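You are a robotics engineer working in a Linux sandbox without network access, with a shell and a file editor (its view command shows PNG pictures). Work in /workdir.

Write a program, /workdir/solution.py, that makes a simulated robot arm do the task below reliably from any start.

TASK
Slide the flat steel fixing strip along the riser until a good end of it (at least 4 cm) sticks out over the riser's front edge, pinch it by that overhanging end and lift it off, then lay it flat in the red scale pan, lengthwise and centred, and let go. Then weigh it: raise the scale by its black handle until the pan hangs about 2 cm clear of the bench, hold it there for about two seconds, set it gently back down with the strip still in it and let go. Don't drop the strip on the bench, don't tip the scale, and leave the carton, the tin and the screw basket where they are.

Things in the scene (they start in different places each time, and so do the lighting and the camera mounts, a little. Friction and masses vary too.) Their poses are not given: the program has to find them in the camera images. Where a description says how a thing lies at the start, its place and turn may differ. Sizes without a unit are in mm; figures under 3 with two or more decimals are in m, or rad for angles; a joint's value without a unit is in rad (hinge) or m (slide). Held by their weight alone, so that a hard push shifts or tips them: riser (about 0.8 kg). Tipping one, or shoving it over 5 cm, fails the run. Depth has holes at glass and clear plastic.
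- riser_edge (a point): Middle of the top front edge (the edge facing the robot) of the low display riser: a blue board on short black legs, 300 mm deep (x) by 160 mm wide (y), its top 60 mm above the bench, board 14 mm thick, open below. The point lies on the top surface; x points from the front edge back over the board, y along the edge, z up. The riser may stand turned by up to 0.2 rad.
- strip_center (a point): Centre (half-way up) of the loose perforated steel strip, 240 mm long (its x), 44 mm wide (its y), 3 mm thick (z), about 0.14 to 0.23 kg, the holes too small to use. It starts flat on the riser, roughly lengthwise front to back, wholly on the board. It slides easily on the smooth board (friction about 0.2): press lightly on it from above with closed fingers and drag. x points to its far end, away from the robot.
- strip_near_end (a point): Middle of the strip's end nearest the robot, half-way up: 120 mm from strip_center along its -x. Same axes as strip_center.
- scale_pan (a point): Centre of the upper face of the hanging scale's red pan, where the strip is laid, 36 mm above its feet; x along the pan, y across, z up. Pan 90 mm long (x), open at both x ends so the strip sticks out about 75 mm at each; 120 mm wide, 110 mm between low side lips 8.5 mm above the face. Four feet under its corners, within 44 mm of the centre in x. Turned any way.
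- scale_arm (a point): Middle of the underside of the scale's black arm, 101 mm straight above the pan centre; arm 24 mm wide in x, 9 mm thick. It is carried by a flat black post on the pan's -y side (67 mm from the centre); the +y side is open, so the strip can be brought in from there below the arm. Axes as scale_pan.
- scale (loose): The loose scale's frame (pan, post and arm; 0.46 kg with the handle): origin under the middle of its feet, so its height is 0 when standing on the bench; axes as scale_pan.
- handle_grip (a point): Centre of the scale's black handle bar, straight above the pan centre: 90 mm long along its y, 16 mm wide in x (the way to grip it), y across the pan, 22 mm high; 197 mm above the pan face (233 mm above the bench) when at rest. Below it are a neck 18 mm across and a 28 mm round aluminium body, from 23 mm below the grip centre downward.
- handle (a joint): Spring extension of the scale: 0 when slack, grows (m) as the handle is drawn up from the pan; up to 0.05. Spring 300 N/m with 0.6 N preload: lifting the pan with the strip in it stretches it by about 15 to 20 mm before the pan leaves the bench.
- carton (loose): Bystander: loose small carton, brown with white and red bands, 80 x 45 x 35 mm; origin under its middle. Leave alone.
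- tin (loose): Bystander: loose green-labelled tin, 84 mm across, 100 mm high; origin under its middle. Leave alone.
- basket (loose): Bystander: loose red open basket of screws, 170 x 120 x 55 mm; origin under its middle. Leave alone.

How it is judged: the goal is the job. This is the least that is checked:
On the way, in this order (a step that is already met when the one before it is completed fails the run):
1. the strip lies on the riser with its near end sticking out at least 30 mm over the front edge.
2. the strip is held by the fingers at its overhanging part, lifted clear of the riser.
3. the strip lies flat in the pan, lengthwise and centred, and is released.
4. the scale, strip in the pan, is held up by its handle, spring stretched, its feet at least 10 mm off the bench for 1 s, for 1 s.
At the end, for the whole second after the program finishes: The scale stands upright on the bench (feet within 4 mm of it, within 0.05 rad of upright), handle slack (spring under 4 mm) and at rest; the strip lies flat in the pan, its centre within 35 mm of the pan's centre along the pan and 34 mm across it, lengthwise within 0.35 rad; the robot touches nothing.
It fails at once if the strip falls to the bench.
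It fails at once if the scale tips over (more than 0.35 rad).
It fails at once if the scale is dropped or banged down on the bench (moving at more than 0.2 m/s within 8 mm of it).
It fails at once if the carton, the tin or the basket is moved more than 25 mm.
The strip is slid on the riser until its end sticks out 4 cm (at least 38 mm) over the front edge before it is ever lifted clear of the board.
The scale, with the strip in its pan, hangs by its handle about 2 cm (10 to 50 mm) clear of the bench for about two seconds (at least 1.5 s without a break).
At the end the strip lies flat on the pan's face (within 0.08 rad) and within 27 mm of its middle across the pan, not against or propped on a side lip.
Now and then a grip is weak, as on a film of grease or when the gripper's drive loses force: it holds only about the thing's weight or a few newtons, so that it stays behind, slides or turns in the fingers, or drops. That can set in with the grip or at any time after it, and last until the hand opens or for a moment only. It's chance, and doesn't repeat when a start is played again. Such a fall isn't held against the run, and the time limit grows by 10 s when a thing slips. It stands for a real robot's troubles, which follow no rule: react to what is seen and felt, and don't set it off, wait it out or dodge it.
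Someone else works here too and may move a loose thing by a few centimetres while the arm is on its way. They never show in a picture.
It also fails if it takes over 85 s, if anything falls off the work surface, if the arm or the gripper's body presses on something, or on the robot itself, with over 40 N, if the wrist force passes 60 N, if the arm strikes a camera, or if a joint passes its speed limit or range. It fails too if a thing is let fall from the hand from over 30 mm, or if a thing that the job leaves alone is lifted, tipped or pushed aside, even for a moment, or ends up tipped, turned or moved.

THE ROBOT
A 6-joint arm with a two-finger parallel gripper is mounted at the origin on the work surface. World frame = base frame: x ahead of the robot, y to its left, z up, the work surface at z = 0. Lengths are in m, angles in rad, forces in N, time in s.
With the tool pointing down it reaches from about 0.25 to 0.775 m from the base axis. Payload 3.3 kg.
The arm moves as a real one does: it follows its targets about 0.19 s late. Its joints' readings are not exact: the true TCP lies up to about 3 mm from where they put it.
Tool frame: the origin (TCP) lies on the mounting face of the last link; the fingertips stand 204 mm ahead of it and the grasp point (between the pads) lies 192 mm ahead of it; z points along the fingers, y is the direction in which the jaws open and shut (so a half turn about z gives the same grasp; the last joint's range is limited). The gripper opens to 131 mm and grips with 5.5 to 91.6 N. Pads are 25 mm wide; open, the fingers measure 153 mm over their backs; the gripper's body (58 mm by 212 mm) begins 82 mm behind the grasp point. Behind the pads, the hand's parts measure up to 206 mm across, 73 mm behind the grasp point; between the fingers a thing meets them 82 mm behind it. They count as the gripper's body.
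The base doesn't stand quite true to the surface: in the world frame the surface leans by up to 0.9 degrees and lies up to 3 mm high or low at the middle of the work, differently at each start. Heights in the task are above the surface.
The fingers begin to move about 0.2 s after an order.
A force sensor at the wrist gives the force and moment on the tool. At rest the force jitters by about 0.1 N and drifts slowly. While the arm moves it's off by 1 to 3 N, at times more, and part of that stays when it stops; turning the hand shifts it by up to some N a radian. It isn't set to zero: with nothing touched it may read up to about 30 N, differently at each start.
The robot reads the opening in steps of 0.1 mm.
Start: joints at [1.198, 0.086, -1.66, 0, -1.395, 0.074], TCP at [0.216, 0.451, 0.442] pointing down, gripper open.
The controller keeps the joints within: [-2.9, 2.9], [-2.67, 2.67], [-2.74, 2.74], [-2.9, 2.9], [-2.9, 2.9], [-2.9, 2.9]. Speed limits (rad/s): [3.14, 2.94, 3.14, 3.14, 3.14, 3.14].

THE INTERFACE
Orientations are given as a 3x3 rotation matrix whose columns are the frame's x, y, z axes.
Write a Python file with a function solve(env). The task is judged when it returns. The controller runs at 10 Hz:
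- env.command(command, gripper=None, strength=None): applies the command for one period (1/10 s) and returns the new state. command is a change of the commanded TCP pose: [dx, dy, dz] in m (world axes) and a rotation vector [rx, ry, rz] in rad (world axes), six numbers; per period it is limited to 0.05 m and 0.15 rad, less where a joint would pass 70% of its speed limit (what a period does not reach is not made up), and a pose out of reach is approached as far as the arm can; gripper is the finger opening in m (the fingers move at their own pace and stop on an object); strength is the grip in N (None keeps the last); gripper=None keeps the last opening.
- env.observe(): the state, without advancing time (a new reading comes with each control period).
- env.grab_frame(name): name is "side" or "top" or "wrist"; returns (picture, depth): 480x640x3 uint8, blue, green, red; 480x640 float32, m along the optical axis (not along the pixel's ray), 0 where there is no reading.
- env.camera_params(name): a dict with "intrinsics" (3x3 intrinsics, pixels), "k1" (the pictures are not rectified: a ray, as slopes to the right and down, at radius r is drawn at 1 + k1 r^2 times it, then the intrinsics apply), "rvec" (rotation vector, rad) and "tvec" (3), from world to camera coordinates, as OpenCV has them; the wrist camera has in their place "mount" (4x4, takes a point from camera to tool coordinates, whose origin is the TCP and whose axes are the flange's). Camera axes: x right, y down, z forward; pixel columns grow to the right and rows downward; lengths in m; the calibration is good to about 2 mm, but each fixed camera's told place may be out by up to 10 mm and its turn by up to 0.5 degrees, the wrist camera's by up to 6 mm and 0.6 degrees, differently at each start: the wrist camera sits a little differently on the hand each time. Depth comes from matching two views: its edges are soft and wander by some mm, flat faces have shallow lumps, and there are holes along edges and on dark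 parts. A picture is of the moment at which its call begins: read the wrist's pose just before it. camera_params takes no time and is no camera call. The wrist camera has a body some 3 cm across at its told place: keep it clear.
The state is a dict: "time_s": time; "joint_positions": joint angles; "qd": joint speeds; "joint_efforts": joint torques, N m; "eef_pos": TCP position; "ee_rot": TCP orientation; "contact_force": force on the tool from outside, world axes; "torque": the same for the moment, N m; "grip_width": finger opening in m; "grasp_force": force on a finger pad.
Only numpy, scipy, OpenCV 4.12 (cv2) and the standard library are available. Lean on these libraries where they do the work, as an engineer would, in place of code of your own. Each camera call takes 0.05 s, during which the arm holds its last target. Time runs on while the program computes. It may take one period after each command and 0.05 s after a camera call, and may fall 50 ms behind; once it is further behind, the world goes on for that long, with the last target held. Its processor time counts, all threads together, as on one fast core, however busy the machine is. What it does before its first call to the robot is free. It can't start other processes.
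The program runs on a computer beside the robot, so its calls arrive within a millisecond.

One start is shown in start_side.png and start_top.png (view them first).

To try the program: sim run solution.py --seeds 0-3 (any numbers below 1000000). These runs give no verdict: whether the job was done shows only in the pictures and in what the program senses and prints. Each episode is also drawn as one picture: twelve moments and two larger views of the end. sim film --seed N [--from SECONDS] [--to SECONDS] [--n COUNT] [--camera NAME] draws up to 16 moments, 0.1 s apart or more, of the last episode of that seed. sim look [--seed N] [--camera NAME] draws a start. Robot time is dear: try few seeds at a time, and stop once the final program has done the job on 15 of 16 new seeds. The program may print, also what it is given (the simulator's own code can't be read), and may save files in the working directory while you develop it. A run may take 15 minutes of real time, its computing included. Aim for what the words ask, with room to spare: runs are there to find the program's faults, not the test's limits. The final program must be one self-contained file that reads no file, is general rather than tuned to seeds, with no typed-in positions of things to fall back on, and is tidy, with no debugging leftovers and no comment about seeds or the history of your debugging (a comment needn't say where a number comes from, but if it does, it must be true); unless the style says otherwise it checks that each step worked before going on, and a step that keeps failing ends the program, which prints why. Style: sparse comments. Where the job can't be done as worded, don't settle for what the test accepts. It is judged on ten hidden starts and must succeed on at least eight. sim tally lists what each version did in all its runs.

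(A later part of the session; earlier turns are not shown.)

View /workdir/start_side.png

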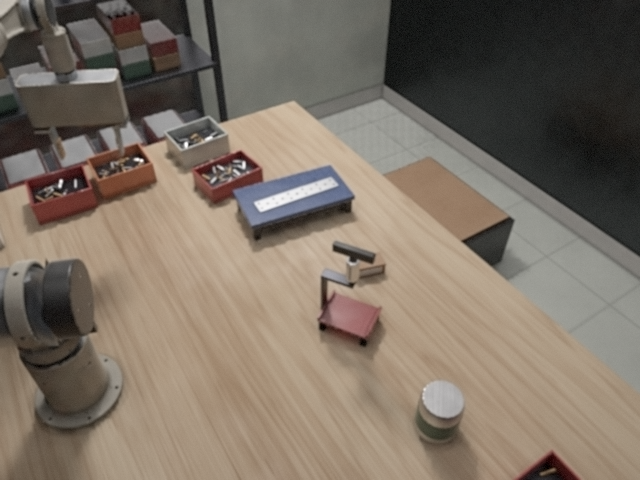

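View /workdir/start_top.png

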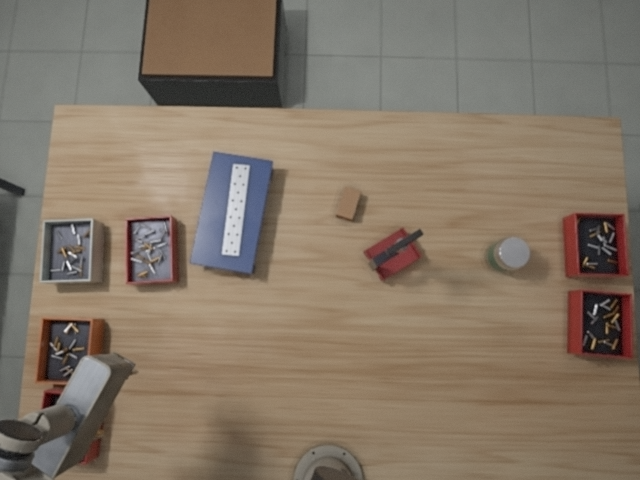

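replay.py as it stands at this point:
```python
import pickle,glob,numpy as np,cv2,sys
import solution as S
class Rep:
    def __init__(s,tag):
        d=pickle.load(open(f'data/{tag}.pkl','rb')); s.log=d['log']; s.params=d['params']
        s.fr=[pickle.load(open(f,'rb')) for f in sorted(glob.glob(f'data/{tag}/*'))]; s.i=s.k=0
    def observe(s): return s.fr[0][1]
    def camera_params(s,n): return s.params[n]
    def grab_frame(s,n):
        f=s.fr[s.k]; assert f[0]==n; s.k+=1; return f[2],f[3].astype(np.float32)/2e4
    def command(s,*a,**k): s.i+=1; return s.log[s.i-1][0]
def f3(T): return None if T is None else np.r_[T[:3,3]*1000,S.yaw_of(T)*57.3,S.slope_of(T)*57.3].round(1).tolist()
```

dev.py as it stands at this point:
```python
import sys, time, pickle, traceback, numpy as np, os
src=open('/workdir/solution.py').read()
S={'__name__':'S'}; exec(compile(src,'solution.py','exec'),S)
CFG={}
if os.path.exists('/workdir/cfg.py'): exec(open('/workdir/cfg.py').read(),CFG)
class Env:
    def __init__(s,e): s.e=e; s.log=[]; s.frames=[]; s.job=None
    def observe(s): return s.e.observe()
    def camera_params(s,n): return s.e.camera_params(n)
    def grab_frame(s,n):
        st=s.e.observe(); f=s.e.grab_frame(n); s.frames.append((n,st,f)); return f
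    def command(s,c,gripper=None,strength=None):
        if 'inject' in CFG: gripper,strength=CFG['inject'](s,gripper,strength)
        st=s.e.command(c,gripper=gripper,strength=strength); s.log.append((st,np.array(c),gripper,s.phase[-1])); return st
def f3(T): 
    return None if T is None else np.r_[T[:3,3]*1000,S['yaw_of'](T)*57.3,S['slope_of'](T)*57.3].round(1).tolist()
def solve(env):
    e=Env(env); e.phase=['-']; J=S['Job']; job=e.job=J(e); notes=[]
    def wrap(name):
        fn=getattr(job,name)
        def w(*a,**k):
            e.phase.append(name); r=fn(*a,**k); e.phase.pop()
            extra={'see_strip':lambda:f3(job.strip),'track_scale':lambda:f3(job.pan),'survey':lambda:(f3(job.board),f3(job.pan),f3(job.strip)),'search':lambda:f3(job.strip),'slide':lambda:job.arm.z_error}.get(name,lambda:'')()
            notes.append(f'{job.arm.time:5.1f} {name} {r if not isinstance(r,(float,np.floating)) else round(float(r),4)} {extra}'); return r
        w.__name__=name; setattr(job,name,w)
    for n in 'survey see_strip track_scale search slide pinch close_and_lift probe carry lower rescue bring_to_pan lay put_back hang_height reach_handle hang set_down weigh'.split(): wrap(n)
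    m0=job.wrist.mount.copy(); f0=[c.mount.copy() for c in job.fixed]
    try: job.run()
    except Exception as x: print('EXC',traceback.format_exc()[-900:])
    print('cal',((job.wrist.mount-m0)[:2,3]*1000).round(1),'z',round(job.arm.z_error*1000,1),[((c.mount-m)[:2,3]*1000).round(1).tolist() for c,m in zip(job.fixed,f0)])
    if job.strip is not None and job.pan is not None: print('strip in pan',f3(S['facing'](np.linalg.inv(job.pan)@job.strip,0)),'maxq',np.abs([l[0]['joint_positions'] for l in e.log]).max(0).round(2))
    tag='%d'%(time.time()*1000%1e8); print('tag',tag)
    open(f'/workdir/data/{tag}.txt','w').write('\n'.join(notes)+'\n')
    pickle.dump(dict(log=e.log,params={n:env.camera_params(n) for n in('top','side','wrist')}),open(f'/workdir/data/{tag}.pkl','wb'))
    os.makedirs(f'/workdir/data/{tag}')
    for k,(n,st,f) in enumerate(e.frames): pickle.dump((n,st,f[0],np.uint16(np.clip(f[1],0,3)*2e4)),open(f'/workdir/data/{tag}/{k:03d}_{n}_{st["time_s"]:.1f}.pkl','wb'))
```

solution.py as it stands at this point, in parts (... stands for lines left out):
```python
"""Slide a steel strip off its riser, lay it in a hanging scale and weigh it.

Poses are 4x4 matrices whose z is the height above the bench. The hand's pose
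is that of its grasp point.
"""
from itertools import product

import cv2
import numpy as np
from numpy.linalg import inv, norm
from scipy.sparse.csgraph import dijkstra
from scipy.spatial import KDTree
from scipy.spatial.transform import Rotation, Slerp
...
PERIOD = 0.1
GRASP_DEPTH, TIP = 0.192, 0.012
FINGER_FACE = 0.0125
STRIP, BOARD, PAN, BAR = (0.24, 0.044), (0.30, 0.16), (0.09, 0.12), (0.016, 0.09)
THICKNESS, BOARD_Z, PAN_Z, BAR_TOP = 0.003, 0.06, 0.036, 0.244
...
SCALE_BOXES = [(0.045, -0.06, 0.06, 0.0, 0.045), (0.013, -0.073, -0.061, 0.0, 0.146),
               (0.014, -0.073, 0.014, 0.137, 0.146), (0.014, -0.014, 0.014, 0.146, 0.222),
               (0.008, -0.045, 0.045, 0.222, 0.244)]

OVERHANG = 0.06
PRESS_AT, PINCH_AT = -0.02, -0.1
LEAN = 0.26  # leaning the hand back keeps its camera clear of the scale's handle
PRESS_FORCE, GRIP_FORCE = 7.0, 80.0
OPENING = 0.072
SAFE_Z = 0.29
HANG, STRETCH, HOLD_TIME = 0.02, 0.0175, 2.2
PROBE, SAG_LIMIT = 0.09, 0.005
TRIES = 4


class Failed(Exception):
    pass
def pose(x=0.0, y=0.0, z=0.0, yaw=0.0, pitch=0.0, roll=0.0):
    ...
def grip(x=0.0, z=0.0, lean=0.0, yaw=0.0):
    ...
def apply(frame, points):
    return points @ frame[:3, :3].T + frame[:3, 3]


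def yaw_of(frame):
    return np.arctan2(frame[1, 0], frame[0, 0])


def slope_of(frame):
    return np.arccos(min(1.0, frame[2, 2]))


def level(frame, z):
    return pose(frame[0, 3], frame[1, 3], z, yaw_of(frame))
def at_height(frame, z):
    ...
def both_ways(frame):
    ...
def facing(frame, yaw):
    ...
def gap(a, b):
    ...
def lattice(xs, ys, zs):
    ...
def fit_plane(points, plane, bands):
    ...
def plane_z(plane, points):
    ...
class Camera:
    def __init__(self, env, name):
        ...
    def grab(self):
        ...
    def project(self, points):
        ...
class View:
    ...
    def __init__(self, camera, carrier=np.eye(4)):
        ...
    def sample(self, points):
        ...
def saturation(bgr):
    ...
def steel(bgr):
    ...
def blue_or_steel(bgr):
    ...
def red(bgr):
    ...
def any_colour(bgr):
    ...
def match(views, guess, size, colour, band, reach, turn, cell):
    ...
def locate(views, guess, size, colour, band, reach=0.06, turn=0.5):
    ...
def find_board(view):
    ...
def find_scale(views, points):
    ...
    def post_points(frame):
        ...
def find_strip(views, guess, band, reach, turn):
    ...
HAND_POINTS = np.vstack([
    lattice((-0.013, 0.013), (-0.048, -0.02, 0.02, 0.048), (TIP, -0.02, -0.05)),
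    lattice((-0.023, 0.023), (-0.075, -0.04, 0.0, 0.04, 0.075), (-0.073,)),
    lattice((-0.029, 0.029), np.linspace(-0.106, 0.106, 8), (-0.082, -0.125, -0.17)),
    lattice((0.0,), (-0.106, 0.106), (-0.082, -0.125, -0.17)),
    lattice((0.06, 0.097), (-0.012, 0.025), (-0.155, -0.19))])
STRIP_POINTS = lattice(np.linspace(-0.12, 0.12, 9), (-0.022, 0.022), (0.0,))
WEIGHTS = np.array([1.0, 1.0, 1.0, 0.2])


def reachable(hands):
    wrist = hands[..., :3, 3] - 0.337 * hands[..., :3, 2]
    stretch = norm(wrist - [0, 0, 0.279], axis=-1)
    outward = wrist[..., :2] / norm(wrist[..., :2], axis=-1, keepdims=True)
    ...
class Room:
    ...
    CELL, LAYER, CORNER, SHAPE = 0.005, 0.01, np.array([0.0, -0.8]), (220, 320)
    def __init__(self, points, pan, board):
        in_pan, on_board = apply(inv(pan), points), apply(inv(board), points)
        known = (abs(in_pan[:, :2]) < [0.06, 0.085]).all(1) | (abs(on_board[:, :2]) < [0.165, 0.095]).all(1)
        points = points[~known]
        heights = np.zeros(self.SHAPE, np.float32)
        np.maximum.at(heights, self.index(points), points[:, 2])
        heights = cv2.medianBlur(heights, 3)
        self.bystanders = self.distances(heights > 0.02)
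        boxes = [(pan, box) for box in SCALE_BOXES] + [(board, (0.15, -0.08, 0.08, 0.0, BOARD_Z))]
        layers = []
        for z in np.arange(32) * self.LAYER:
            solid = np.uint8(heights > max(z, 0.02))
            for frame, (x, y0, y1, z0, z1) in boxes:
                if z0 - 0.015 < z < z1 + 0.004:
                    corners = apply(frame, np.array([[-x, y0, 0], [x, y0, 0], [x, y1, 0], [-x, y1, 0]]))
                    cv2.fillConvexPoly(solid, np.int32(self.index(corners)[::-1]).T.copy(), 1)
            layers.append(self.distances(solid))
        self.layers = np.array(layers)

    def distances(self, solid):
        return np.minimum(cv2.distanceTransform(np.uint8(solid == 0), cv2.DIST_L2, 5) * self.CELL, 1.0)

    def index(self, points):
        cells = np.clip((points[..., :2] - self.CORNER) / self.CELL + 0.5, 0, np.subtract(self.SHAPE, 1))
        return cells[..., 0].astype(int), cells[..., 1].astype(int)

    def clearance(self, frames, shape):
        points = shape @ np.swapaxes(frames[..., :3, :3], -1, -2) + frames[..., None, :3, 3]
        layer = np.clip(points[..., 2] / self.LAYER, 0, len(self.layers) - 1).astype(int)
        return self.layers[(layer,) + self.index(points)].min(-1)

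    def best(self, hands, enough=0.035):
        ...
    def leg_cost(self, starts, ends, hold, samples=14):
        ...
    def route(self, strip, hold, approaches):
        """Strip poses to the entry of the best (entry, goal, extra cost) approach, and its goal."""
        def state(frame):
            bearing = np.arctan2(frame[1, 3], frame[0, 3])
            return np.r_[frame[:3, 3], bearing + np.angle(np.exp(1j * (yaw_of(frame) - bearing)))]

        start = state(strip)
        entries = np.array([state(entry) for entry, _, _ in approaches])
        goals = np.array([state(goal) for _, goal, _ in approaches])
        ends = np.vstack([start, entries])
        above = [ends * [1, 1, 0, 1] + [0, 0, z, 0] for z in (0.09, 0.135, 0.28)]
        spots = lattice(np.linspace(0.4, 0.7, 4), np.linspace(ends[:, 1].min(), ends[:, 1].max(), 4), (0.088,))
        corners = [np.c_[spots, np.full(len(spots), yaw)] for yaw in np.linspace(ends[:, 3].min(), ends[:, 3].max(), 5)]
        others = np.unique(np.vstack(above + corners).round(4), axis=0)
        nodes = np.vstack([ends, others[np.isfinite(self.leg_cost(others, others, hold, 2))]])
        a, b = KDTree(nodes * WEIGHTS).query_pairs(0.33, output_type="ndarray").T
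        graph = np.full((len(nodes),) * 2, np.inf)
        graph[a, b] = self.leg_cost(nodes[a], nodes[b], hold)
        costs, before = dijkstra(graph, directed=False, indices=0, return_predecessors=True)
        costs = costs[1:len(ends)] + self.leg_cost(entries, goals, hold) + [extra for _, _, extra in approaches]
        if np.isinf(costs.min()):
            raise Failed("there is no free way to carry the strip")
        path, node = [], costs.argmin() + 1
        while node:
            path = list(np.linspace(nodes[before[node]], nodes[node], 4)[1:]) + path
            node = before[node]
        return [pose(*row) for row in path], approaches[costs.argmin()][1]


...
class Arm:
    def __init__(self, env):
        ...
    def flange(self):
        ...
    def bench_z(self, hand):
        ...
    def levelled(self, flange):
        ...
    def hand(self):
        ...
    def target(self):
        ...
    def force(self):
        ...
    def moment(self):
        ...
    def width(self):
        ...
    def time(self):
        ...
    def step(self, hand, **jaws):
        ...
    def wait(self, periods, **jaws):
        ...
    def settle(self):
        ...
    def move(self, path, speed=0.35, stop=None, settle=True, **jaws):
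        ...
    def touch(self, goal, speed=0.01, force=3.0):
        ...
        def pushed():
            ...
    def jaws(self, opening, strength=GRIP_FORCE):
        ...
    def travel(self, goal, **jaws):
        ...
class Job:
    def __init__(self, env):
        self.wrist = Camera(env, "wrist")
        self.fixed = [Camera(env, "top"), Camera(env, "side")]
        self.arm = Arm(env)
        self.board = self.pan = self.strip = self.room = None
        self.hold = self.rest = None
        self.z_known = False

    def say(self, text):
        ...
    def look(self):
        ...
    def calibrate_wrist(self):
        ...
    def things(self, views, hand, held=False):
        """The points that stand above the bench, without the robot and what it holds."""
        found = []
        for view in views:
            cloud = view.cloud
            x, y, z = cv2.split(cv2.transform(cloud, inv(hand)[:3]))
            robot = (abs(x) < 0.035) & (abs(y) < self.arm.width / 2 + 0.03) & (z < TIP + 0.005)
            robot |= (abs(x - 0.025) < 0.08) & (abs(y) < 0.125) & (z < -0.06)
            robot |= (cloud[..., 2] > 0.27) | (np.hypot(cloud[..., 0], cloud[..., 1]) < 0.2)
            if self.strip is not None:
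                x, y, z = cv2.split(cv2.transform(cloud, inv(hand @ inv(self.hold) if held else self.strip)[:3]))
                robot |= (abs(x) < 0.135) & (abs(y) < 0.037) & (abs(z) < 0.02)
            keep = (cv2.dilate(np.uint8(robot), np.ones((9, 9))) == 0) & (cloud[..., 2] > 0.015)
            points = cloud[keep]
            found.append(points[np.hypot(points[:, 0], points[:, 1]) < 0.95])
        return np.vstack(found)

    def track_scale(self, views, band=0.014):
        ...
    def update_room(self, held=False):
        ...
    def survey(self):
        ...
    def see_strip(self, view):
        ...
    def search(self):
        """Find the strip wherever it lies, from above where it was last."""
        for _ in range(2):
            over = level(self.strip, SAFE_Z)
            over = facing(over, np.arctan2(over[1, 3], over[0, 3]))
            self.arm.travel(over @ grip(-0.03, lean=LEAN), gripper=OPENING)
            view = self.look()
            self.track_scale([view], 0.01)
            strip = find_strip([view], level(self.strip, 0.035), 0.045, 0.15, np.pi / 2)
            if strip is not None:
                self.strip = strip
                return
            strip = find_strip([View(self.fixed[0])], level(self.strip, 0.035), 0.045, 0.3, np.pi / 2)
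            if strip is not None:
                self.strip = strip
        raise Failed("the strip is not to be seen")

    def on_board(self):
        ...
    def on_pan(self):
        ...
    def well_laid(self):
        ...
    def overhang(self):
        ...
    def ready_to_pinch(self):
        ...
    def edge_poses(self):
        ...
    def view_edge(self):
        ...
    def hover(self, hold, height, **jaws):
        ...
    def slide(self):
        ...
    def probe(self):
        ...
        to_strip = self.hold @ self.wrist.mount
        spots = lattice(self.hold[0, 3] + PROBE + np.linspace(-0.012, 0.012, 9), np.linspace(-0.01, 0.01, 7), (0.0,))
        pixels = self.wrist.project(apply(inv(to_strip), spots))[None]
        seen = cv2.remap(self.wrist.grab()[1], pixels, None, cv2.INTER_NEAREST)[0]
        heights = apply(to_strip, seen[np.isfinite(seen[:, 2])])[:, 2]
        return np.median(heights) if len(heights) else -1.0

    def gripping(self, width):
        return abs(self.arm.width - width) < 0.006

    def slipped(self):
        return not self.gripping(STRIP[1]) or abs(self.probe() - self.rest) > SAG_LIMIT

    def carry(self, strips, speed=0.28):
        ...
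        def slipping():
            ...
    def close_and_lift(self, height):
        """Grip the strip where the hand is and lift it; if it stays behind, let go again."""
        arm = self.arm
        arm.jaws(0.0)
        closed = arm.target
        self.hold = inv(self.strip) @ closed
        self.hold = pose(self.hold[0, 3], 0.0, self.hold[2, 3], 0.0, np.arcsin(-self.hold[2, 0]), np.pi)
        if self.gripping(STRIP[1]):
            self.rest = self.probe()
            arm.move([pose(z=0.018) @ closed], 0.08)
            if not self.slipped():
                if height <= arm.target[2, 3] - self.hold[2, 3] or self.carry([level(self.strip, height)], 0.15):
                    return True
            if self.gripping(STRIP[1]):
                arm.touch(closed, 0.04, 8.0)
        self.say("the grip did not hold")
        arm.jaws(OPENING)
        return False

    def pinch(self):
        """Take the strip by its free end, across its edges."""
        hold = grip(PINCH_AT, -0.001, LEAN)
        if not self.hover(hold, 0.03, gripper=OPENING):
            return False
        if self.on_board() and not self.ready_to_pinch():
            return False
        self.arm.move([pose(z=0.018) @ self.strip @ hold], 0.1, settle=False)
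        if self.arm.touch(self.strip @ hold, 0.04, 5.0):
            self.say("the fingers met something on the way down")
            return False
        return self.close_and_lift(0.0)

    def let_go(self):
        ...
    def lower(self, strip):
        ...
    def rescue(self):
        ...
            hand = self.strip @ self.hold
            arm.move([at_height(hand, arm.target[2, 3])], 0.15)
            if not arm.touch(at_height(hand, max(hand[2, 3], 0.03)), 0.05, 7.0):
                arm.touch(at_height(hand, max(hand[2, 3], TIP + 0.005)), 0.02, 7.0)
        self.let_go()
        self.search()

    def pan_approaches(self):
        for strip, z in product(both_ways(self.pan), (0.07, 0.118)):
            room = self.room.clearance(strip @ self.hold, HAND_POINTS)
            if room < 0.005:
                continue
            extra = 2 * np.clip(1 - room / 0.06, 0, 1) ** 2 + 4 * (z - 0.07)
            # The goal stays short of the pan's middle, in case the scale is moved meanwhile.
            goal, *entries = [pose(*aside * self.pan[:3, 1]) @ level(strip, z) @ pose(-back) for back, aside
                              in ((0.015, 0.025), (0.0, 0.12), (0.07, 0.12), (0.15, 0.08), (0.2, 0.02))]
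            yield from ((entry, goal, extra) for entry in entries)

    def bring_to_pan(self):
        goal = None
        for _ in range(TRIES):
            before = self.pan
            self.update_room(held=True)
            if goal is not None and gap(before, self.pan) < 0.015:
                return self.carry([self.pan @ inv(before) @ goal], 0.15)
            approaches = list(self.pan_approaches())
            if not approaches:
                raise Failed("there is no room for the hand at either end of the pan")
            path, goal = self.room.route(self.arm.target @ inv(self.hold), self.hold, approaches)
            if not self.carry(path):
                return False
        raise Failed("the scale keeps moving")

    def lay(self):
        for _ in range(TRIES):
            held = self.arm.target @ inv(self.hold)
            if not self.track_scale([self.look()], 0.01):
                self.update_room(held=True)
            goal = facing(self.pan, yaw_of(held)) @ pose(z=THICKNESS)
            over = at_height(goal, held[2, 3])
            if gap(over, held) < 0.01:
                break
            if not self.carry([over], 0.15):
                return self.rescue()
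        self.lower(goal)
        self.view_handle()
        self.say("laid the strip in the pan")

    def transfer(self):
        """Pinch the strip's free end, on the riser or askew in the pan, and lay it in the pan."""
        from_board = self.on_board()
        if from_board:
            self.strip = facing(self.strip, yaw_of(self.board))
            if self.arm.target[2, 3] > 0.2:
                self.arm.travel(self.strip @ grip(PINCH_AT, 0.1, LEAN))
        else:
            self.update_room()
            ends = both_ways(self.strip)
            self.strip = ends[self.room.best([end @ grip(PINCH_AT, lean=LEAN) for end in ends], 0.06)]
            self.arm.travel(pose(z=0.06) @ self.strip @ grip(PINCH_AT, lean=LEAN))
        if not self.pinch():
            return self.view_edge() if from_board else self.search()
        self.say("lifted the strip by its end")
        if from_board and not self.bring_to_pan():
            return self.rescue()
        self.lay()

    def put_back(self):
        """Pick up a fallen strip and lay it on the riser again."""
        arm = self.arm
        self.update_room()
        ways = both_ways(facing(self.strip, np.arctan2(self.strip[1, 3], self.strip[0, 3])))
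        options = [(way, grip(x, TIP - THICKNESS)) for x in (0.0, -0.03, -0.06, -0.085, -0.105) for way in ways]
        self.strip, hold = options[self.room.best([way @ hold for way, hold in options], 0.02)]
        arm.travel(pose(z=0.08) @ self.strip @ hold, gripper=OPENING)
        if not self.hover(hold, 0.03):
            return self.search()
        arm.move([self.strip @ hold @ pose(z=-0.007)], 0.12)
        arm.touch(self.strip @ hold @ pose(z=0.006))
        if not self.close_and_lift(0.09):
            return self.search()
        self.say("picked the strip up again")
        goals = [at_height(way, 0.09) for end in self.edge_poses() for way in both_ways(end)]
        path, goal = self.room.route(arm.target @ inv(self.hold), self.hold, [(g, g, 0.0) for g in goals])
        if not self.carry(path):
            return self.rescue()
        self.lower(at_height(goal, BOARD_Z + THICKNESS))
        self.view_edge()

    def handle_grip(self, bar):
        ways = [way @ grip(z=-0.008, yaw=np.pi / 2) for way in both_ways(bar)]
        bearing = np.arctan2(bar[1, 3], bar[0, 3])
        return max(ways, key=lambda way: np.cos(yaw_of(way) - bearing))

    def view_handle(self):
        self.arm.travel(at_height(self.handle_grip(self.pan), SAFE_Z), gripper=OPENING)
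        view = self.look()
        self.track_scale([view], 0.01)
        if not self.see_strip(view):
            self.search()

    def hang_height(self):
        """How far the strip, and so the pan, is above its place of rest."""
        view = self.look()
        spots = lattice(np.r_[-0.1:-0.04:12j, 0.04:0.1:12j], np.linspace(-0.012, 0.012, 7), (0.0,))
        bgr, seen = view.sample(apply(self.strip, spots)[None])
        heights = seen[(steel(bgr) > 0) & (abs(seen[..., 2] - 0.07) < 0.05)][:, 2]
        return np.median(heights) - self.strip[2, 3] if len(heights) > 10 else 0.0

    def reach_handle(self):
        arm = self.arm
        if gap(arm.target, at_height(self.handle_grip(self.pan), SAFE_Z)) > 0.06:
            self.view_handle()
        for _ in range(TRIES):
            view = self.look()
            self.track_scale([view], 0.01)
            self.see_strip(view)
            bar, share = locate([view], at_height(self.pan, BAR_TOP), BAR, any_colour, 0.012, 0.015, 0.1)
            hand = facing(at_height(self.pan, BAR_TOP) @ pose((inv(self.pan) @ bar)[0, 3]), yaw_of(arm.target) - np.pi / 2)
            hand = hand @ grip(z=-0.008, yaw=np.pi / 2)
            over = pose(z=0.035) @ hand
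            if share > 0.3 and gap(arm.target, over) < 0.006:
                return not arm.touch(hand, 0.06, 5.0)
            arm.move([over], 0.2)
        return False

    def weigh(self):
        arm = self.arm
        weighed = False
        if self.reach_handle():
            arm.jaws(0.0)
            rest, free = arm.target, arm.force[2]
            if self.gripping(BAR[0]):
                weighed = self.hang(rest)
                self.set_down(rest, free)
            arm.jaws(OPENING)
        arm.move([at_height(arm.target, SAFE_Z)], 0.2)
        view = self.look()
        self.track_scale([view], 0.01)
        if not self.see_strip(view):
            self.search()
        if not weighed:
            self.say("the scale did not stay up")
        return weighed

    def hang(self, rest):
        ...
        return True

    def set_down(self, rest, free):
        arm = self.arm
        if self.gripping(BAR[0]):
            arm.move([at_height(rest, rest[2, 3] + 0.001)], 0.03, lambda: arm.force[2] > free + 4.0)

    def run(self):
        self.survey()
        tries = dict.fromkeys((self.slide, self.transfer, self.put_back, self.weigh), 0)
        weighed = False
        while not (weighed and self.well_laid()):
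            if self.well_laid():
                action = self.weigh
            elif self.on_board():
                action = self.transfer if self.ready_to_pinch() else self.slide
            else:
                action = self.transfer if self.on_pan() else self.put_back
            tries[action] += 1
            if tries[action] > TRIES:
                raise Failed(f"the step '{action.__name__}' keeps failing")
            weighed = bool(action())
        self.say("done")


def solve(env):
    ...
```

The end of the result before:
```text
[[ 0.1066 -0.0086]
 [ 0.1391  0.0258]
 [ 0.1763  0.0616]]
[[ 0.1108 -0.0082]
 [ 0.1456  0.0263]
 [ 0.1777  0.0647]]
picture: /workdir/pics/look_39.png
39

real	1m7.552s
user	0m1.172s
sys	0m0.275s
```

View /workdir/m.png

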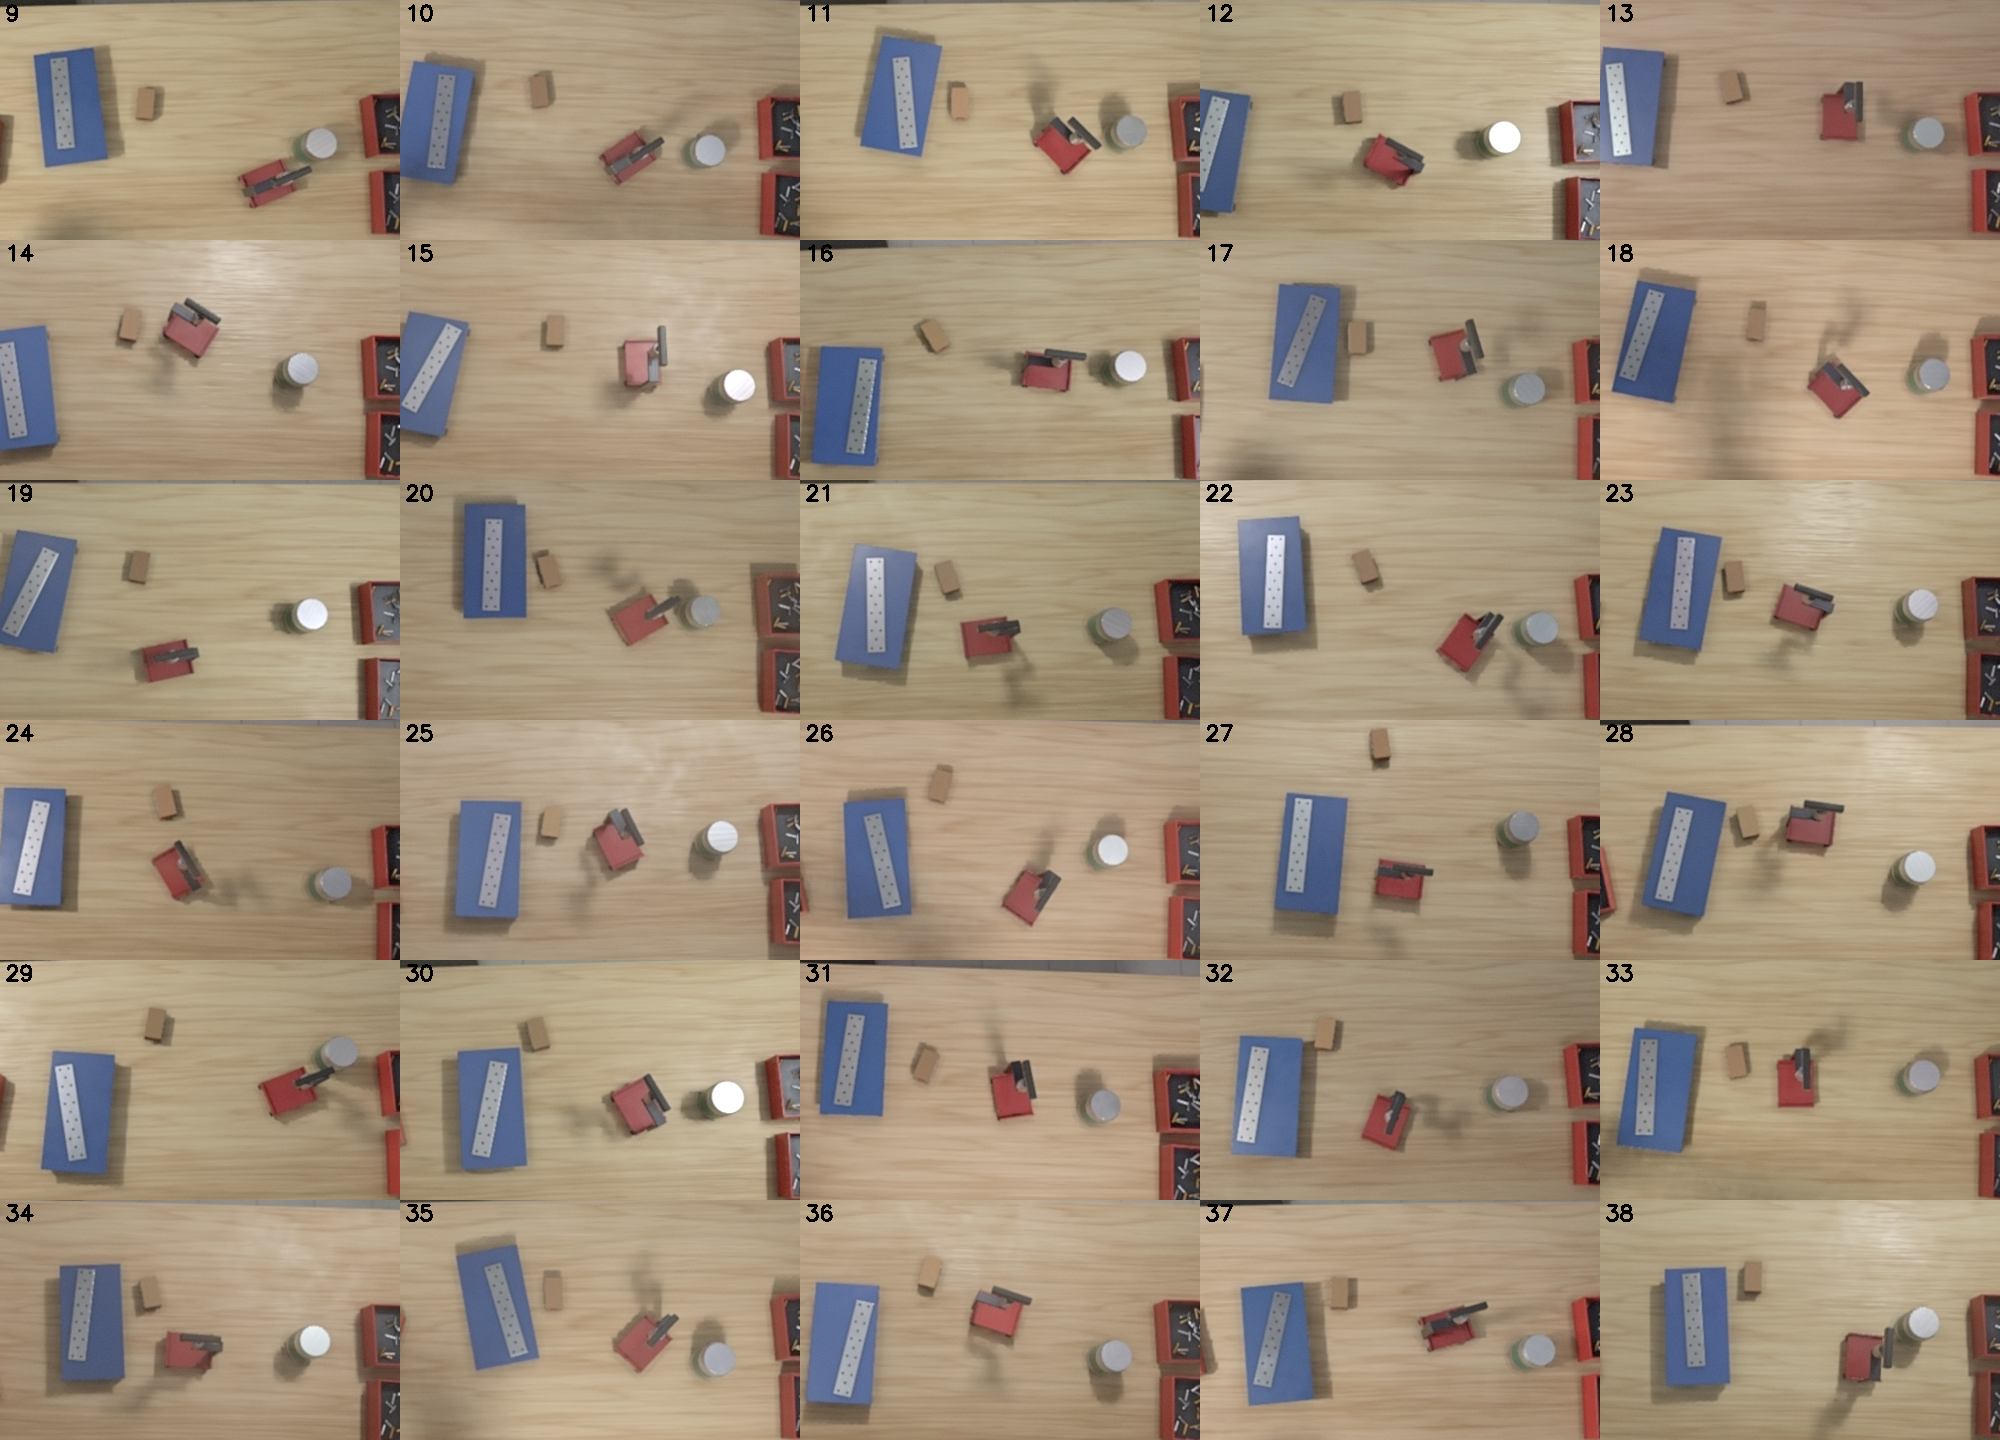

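```bash
cd /workdir; python3 - <<'E'
s=open('solution.py').read()
def rep(a,b):
    global s
    assert s.count(a)==1,a
    s=s.replace(a,b)
def between(a,b,new):
    global s
    i=s.index(a); j=s.index(b,i); s=s[:i]+new+s[j:]
rep("TRIES = 4","TRIES = 5")
rep('''WEIGHTS = np''','''SCALE_POINTS = lattice((-0.045, 0.0, 0.045), (-0.073, -0.03, 0.02, 0.06), (-0.01,))
PINCH = grip(PINCH_AT, -0.001, LEAN)
WEIGHTS = np''')
between("        boxes = [(pan, box)","    def distances",'''        self.bare, self.layers = np.empty((2, 32) + self.SHAPE, np.float32)
        for k, z in enumerate(np.arange(32) * self.LAYER):
            solid = np.uint8(heights > max(z, 0.02))
            self.bare[k] = self.distances(self.draw(solid, z, board, [(0.15, -0.08, 0.08, 0.0, BOARD_Z)]))
            self.layers[k] = self.distances(self.draw(solid, z, pan, SCALE_BOXES))

    def draw(self, solid, z, frame, boxes):
        for x, y0, y1, z0, z1 in boxes:
            if z0 - 0.015 < z < z1 + 0.004:
                corners = apply(frame, np.array([[-x, y0, 0], [x, y0, 0], [x, y1, 0], [-x, y1, 0]]))
                cv2.fillConvexPoly(solid, np.int32(self.index(corners)[::-1]).T.copy(), 1)
        return solid

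''')
between("    def clearance","    def best",'''    def clearance(self, frames, shape, with_scale=True):
        points = shape @ np.swapaxes(frames[..., :3, :3], -1, -2) + frames[..., None, :3, 3]
        layer = np.clip(points[..., 2] / self.LAYER, 0, len(self.layers) - 1).astype(int)
        return (self.layers if with_scale else self.bare)[(layer,) + self.index(points)].min(-1)

    def laying_room(self, pans):
        """The room there is for a centred strip, and for the hand at the better end of it."""
        hands = [pans @ way @ PINCH for way in both_ways(np.eye(4))]
        ends = [np.where(reachable(hand), self.clearance(hand, HAND_POINTS, False), 0.0) for hand in hands]
        return np.minimum(self.clearance(pans, STRIP_POINTS, False), np.max(ends, axis=0))

    def better_place(self, pan):
        """A pose near by, with room for laying the strip, to which the scale can go straight."""
        moves = lattice(np.linspace(-0.09, 0.09, 7), np.linspace(-0.09, 0.09, 7), np.linspace(-0.6, 0.6, 5))
        ways = np.array([[pan @ pose(x, y, 0.0, yaw) for x, y, yaw in np.outer((0.25, 0.5, 0.75, 1.0), move)]
                         for move in moves])
        passing = self.clearance(ways, SCALE_POINTS, False).min(1)
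        free = passing >= min(0.025, self.clearance(pan, SCALE_POINTS, False))
        worth = np.minimum(self.laying_room(ways[:, -1]), 0.07) - 0.15 * norm(moves * [1, 1, 0.1], axis=1)
        return ways[np.where(free, worth, -1.0).argmax(), -1]

''')
rep('''            keep = (cv2.dilate(np.uint8(robot), np.ones((9, 9))) == 0) & (cloud[..., 2] > 0.015)
''','''            height = np.nan_to_num(cloud[..., 2])
            smeared = cv2.dilate(height, np.ones((9, 9))) - height > 0.04
            keep = (cv2.dilate(np.uint8(robot), np.ones((9, 9))) == 0) & (height > 0.015) & ~smeared
''')
rep('''        hold = grip(PINCH_AT, -0.001, LEAN)
        if not self.hover(hold, 0.03, gripper=OPENING):''','''        if not self.hover(PINCH, 0.03, gripper=OPENING):''')
rep('''self.strip @ hold], 0.1, settle=False)
        if self.arm.touch(self.strip @ hold, 0.04, 5.0):''','''self.strip @ PINCH], 0.1, settle=False)
        if self.arm.touch(self.strip @ PINCH, 0.04, 5.0):''')
between("    def pan_approaches","    def hang_height",'''    def pan_approaches(self):
        for strip, z in product(both_ways(self.pan), (0.07, 0.118)):
            room = self.room.clearance(strip @ self.hold, HAND_POINTS)
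            extra = 2 * np.clip(1 - room / 0.06, 0, 1) ** 2 + 4 * (z - 0.07) if room > 0.005 else np.inf
            # The goal stays short of the pan's middle, in case the scale is moved meanwhile.
            goal, *entries = [pose(*aside * self.pan[:3, 1]) @ level(strip, z) @ pose(-back) for back, aside
                              in ((0.015, 0.025), (0.0, 0.12), (0.07, 0.12), (0.15, 0.08), (0.2, 0.02))]
            yield from ((entry, goal, extra) for entry in entries)

    def bring_to_pan(self):
        goal = None
        for _ in range(TRIES):
            before = self.pan
            self.update_room(held=True)
            if goal is not None and gap(before, self.pan) < 0.015:
                return self.lay() if self.carry([self.pan @ inv(before) @ goal], 0.15) else self.rescue()
            path, goal = self.room.route(self.held(), self.hold, list(self.pan_approaches()))
            if path is None:
                self.cramped = True
                return self.bring_to_board()
            if not self.carry(path):
                return self.rescue()
        raise Failed("the scale keeps moving")

    def bring_to_board(self):
        goals = [at_height(way, 0.09) for end in self.edge_poses() for way in both_ways(end)]
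        path, goal = self.room.route(self.held(), self.hold, [(goal, goal, 0.0) for goal in goals])
        if path is None:
            raise Failed("there is no free way to carry the strip")
        if not self.carry(path):
            return self.rescue()
        self.lower(at_height(goal, BOARD_Z + THICKNESS))
        self.view_edge()

    def lay(self):
        for _ in range(TRIES):
            held = self.held()
            if not self.track_scale([self.look()], 0.01):
                self.update_room(held=True)
            if self.room.laying_room(self.pan) < 0.008:
                self.update_room(held=True)
                self.cramped = True
                return self.bring_to_board()
            goal = facing(self.pan, yaw_of(held)) @ pose(z=THICKNESS)
            over = at_height(goal, held[2, 3])
            if gap(over, held) < 0.01:
                break
            if not self.carry([over], 0.15):
                return self.rescue()
        self.lower(goal)
        self.view_pan()
        self.say("laid the strip in the pan")

    def transfer(self):
        """Pinch the strip's free end, on the riser or askew in the pan, and lay it in the pan."""
        from_board = self.on_board()
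        if from_board:
            self.strip = facing(self.strip, yaw_of(self.board))
        else:
            self.update_room()
            ends = both_ways(self.strip)
            self.strip = ends[self.room.best([end @ PINCH for end in ends], 0.06)]
        if self.arm.target[2, 3] > 0.2:
            self.arm.travel(pose(z=0.1) @ self.strip @ PINCH)
        if not self.pinch():
            return self.view_edge() if from_board else self.search()
        self.say("lifted the strip by its end")
        return self.bring_to_pan() if from_board else self.lay()

    def put_back(self):
        """Pick up a fallen strip and lay it on the riser again."""
        arm = self.arm
        self.update_room()
        ways = both_ways(facing(self.strip, bearing_of(self.strip)))
        options = [(way, grip(x, TIP - THICKNESS)) for x in (0.0, -0.03, -0.06, -0.085, -0.105) for way in ways]
        self.strip, hold = options[self.room.best([way @ hold for way, hold in options], 0.02)]
        arm.travel(pose(z=0.08) @ self.strip @ hold, gripper=OPENING)
        if not self.hover(hold, 0.03):
            return self.search()
        arm.move([self.strip @ hold @ pose(z=-0.007)], 0.12)
        arm.touch(self.strip @ hold @ pose(z=0.006))
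        if not self.close_and_lift(0.09):
            return self.search()
        self.say("picked the strip up again")
        self.bring_to_board()

    def over_handle(self):
        hand = facing(level(self.pan, SAFE_Z) @ pose(yaw=np.pi / 2), bearing_of(self.pan)) @ grip()
        if gap(self.arm.target, hand) > 0.05:
            self.arm.travel(hand, gripper=OPENING)

    def view_pan(self):
        self.over_handle()
        view = self.look()
        self.track_scale([view], 0.01)
        if not self.see_strip(view):
            self.search()

''')
between("    def reach_handle","    def run",'''    def take_handle(self):
        arm = self.arm
        self.over_handle()
        for _ in range(TRIES):
            view = self.look()
            self.track_scale([view], 0.01)
            top = at_height(self.pan, BAR_TOP)
            bar, share = locate([view], top, BAR, any_colour, 0.012, 0.015, 0.1)
            hand = facing(top @ pose((inv(top) @ bar)[0, 3], yaw=np.pi / 2), yaw_of(arm.target)) @ grip(z=-0.008)
            over = pose(z=0.035) @ hand
            if share > 0.3 and gap(arm.target, over) < 0.006:
                if arm.touch(hand, 0.06, 5.0):
                    return False
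                arm.jaws(0.0)
                return self.gripping(BAR[0])
            arm.move([over], 0.2)
        return False

    def set_down(self, z, free):
        arm = self.arm
        if self.gripping(BAR[0]):
            arm.move([at_height(arm.target, z + 0.001)], 0.03, lambda: arm.force[2] > free + 4.0)

    def leave_handle(self):
        self.arm.jaws(OPENING)
        self.arm.move([at_height(self.arm.target, SAFE_Z)], 0.2)

    def make_room(self):
        """Shift the empty scale by its handle to where the strip can lie centred in it."""
        arm = self.arm
        self.cramped = False
        if self.take_handle():
            rest, free = arm.target, arm.force[2]
            shift = self.room.better_place(self.pan) @ inv(self.pan)
            arm.move([pose(z=0.028) @ rest], 0.04)
            loaded = arm.force[2]
            if loaded < free - 2.5:
                arm.move([shift @ arm.target], 0.06, lambda: arm.force[2] > loaded + 2.5 or not self.gripping(BAR[0]))
                self.pan = level(arm.target @ inv(rest) @ self.pan, PAN_Z)
            self.set_down(rest[2, 3], free)
        self.leave_handle()
        self.track_scale([self.look()], 0.01)
        self.say(f"moved the scale: {1000 * self.room.laying_room(self.pan):.0f} mm of room for the strip")

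    def weigh(self):
        arm = self.arm
        weighed = False
        if self.take_handle():
            rest, free = arm.target, arm.force[2]
            weighed = self.hang()
            self.set_down(rest[2, 3], free)
        self.leave_handle()
        self.view_pan()
        if not weighed:
            self.say("the scale did not stay up")
        return weighed

    def hang(self):
        arm = self.arm
        self.see_strip(self.look())
        arm.move([pose(z=STRETCH + HANG) @ arm.target], 0.04)
        height = self.hang_height()
        if height > 0.008 and abs(height - HANG) > 0.004:
            arm.move([pose(z=HANG - height) @ arm.target], 0.04)
        since = arm.time
        while arm.time - since < HOLD_TIME:
            height = self.hang_height()
            if height < 0.014 or not self.gripping(BAR[0]):
                return False
            arm.wait(2)
        self.say(f"held the scale {1000 * height:.0f} mm above the bench")
        return True

    def next_step(self):
        if self.well_laid():
            return self.weigh
        if not self.on_board():
            return self.transfer if self.on_pan() else self.put_back
        if not self.ready_to_pinch():
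            return self.slide
        self.update_room()
        return self.make_room if self.cramped or self.room.laying_room(self.pan) < 0.025 else self.transfer

''')
between("    def run","def solve",'''    def run(self):
        self.survey()
        tries, weighed = Counter(), False
        while not (weighed and self.well_laid()):
            step = self.next_step()
            tries[step] += 1
            if tries[step] > TRIES:
                raise Failed(f"the step '{step.__name__}' keeps failing")
            weighed = bool(step())
        self.say("done")


''')
rep("from itertools","from collections import Counter\nfrom itertools")
rep('''            raise Failed("there is no free way to carry the strip")
        path, node''','''            return None, None
        path, node''')
rep("        self.z_known = False\n","        self.z_known = self.cramped = False\n")
rep('''def slope_of''','''def bearing_of(frame):
    return np.arctan2(frame[1, 3], frame[0, 3])


def slope_of''')
rep("bearing = np.arctan2(frame[1, 3], frame[0, 3])\n            return","bearing = bearing_of(frame)\n            return")
rep('''            over = level(self.strip, SAFE_Z)
            over = facing(over, np.arctan2(over[1, 3], over[0, 3]))
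''','''            over = facing(level(self.strip, SAFE_Z), bearing_of(self.strip))
''')
rep('''    def gripping(self''','''    def held(self):
        return self.arm.target @ inv(self.hold)

    def gripping(self''')
rep("if height <= arm.target[2, 3] - self.hold[2, 3] or","if height <= self.held()[2, 3] or")
rep("HANG, STRETCH, HOLD_TIME = 0.02,","HANG, STRETCH, HOLD_TIME = 0.021,")
open('solution.py','w').write(s)
s=open('dev.py').read()
s=s.replace("reach_handle","take_handle make_room bring_to_board").replace(".max(0).round(2))",".max(0).round(2),'minq5',np.abs([l[0]['joint_positions'][4] for l in e.log]).min().round(2),'weak',[round(l[0]['time_s'],1) for a,l,b in zip(e.log,e.log[1:],e.log[2:]) if a[0]['grasp_force']>75 and 1<l[0]['grasp_force']<70 and 1<b[0]['grasp_force']<70])")
open('dev.py','w').write(s)
E
cat > t5.py <<'E'
from replay import *
import time
ims=[]
for tag in ('23553559','23360829','23388783','23384935','23391797','23561942','23562639'):
    e=Rep(tag); j=S.Job(e); th=j.things
    def t(*a):
        global P; P=th(*a); return P
    j.things=t; j.survey()
    print(tag,[(abs(S.apply(np.linalg.inv(f),P)-[0,-.06,.09])<[.025,.025,.03]).all(1).sum() for f in S.both_ways(j.pan)],f3(j.pan),j.room.laying_room(j.pan),f3(j.room.better_place(j.pan)))
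    ims.append(cv2.resize(np.uint8(np.clip(j.room.layers[2]/.03,0,1)*255)[::-1,::-1],(640,440)))
cv2.imwrite('m.png',np.vstack([np.hstack(ims[:3]),np.hstack(ims[3:6])]))
E
python3 t5.py
```

View /workdir/m.png

```text
23553559 [np.int64(402), np.int64(0)] [477.1, -314.8, 36.0, -80.8, 0.0] 0.0 [442.7, -290.0, 36.0, -115.1, 0.0]
23360829 [np.int64(350), np.int64(0)] [637.5, -173.0, 36.0, -95.7, 0.0] 0.005 [604.7, -199.9, 36.0, -61.3, 0.0]
23388783 [np.int64(278), np.int64(0)] [638.5, -167.3, 36.0, -37.9, 0.0] 0.09886048 [638.5, -167.3, 36.0, -37.9, 0.0]
23384935 [np.int64(91), np.int64(0)] [641.5, -108.9, 36.0, 37.9, 0.0] 0.0479535 [636.3, -151.0, 36.0, 37.9, 0.0]
23391797 [np.int64(323), np.int64(0)] [528.6, -228.1, 36.0, -78.5, 0.0] 0.07795349 [528.6, -228.1, 36.0, -78.5, 0.0]
23561942 [np.int64(219), np.int64(0)] [569.7, -169.1, 36.0, 3.5, 0.0] 0.07696899 [569.7, -169.1, 36.0, 3.5, 0.0]
23562639 [np.int64(183), np.int64(0)] [486.7, -298.3, 36.0, 52.4, 0.0] 0.107906975 [486.7, -298.3, 36.0, 52.4, 0.0]
```

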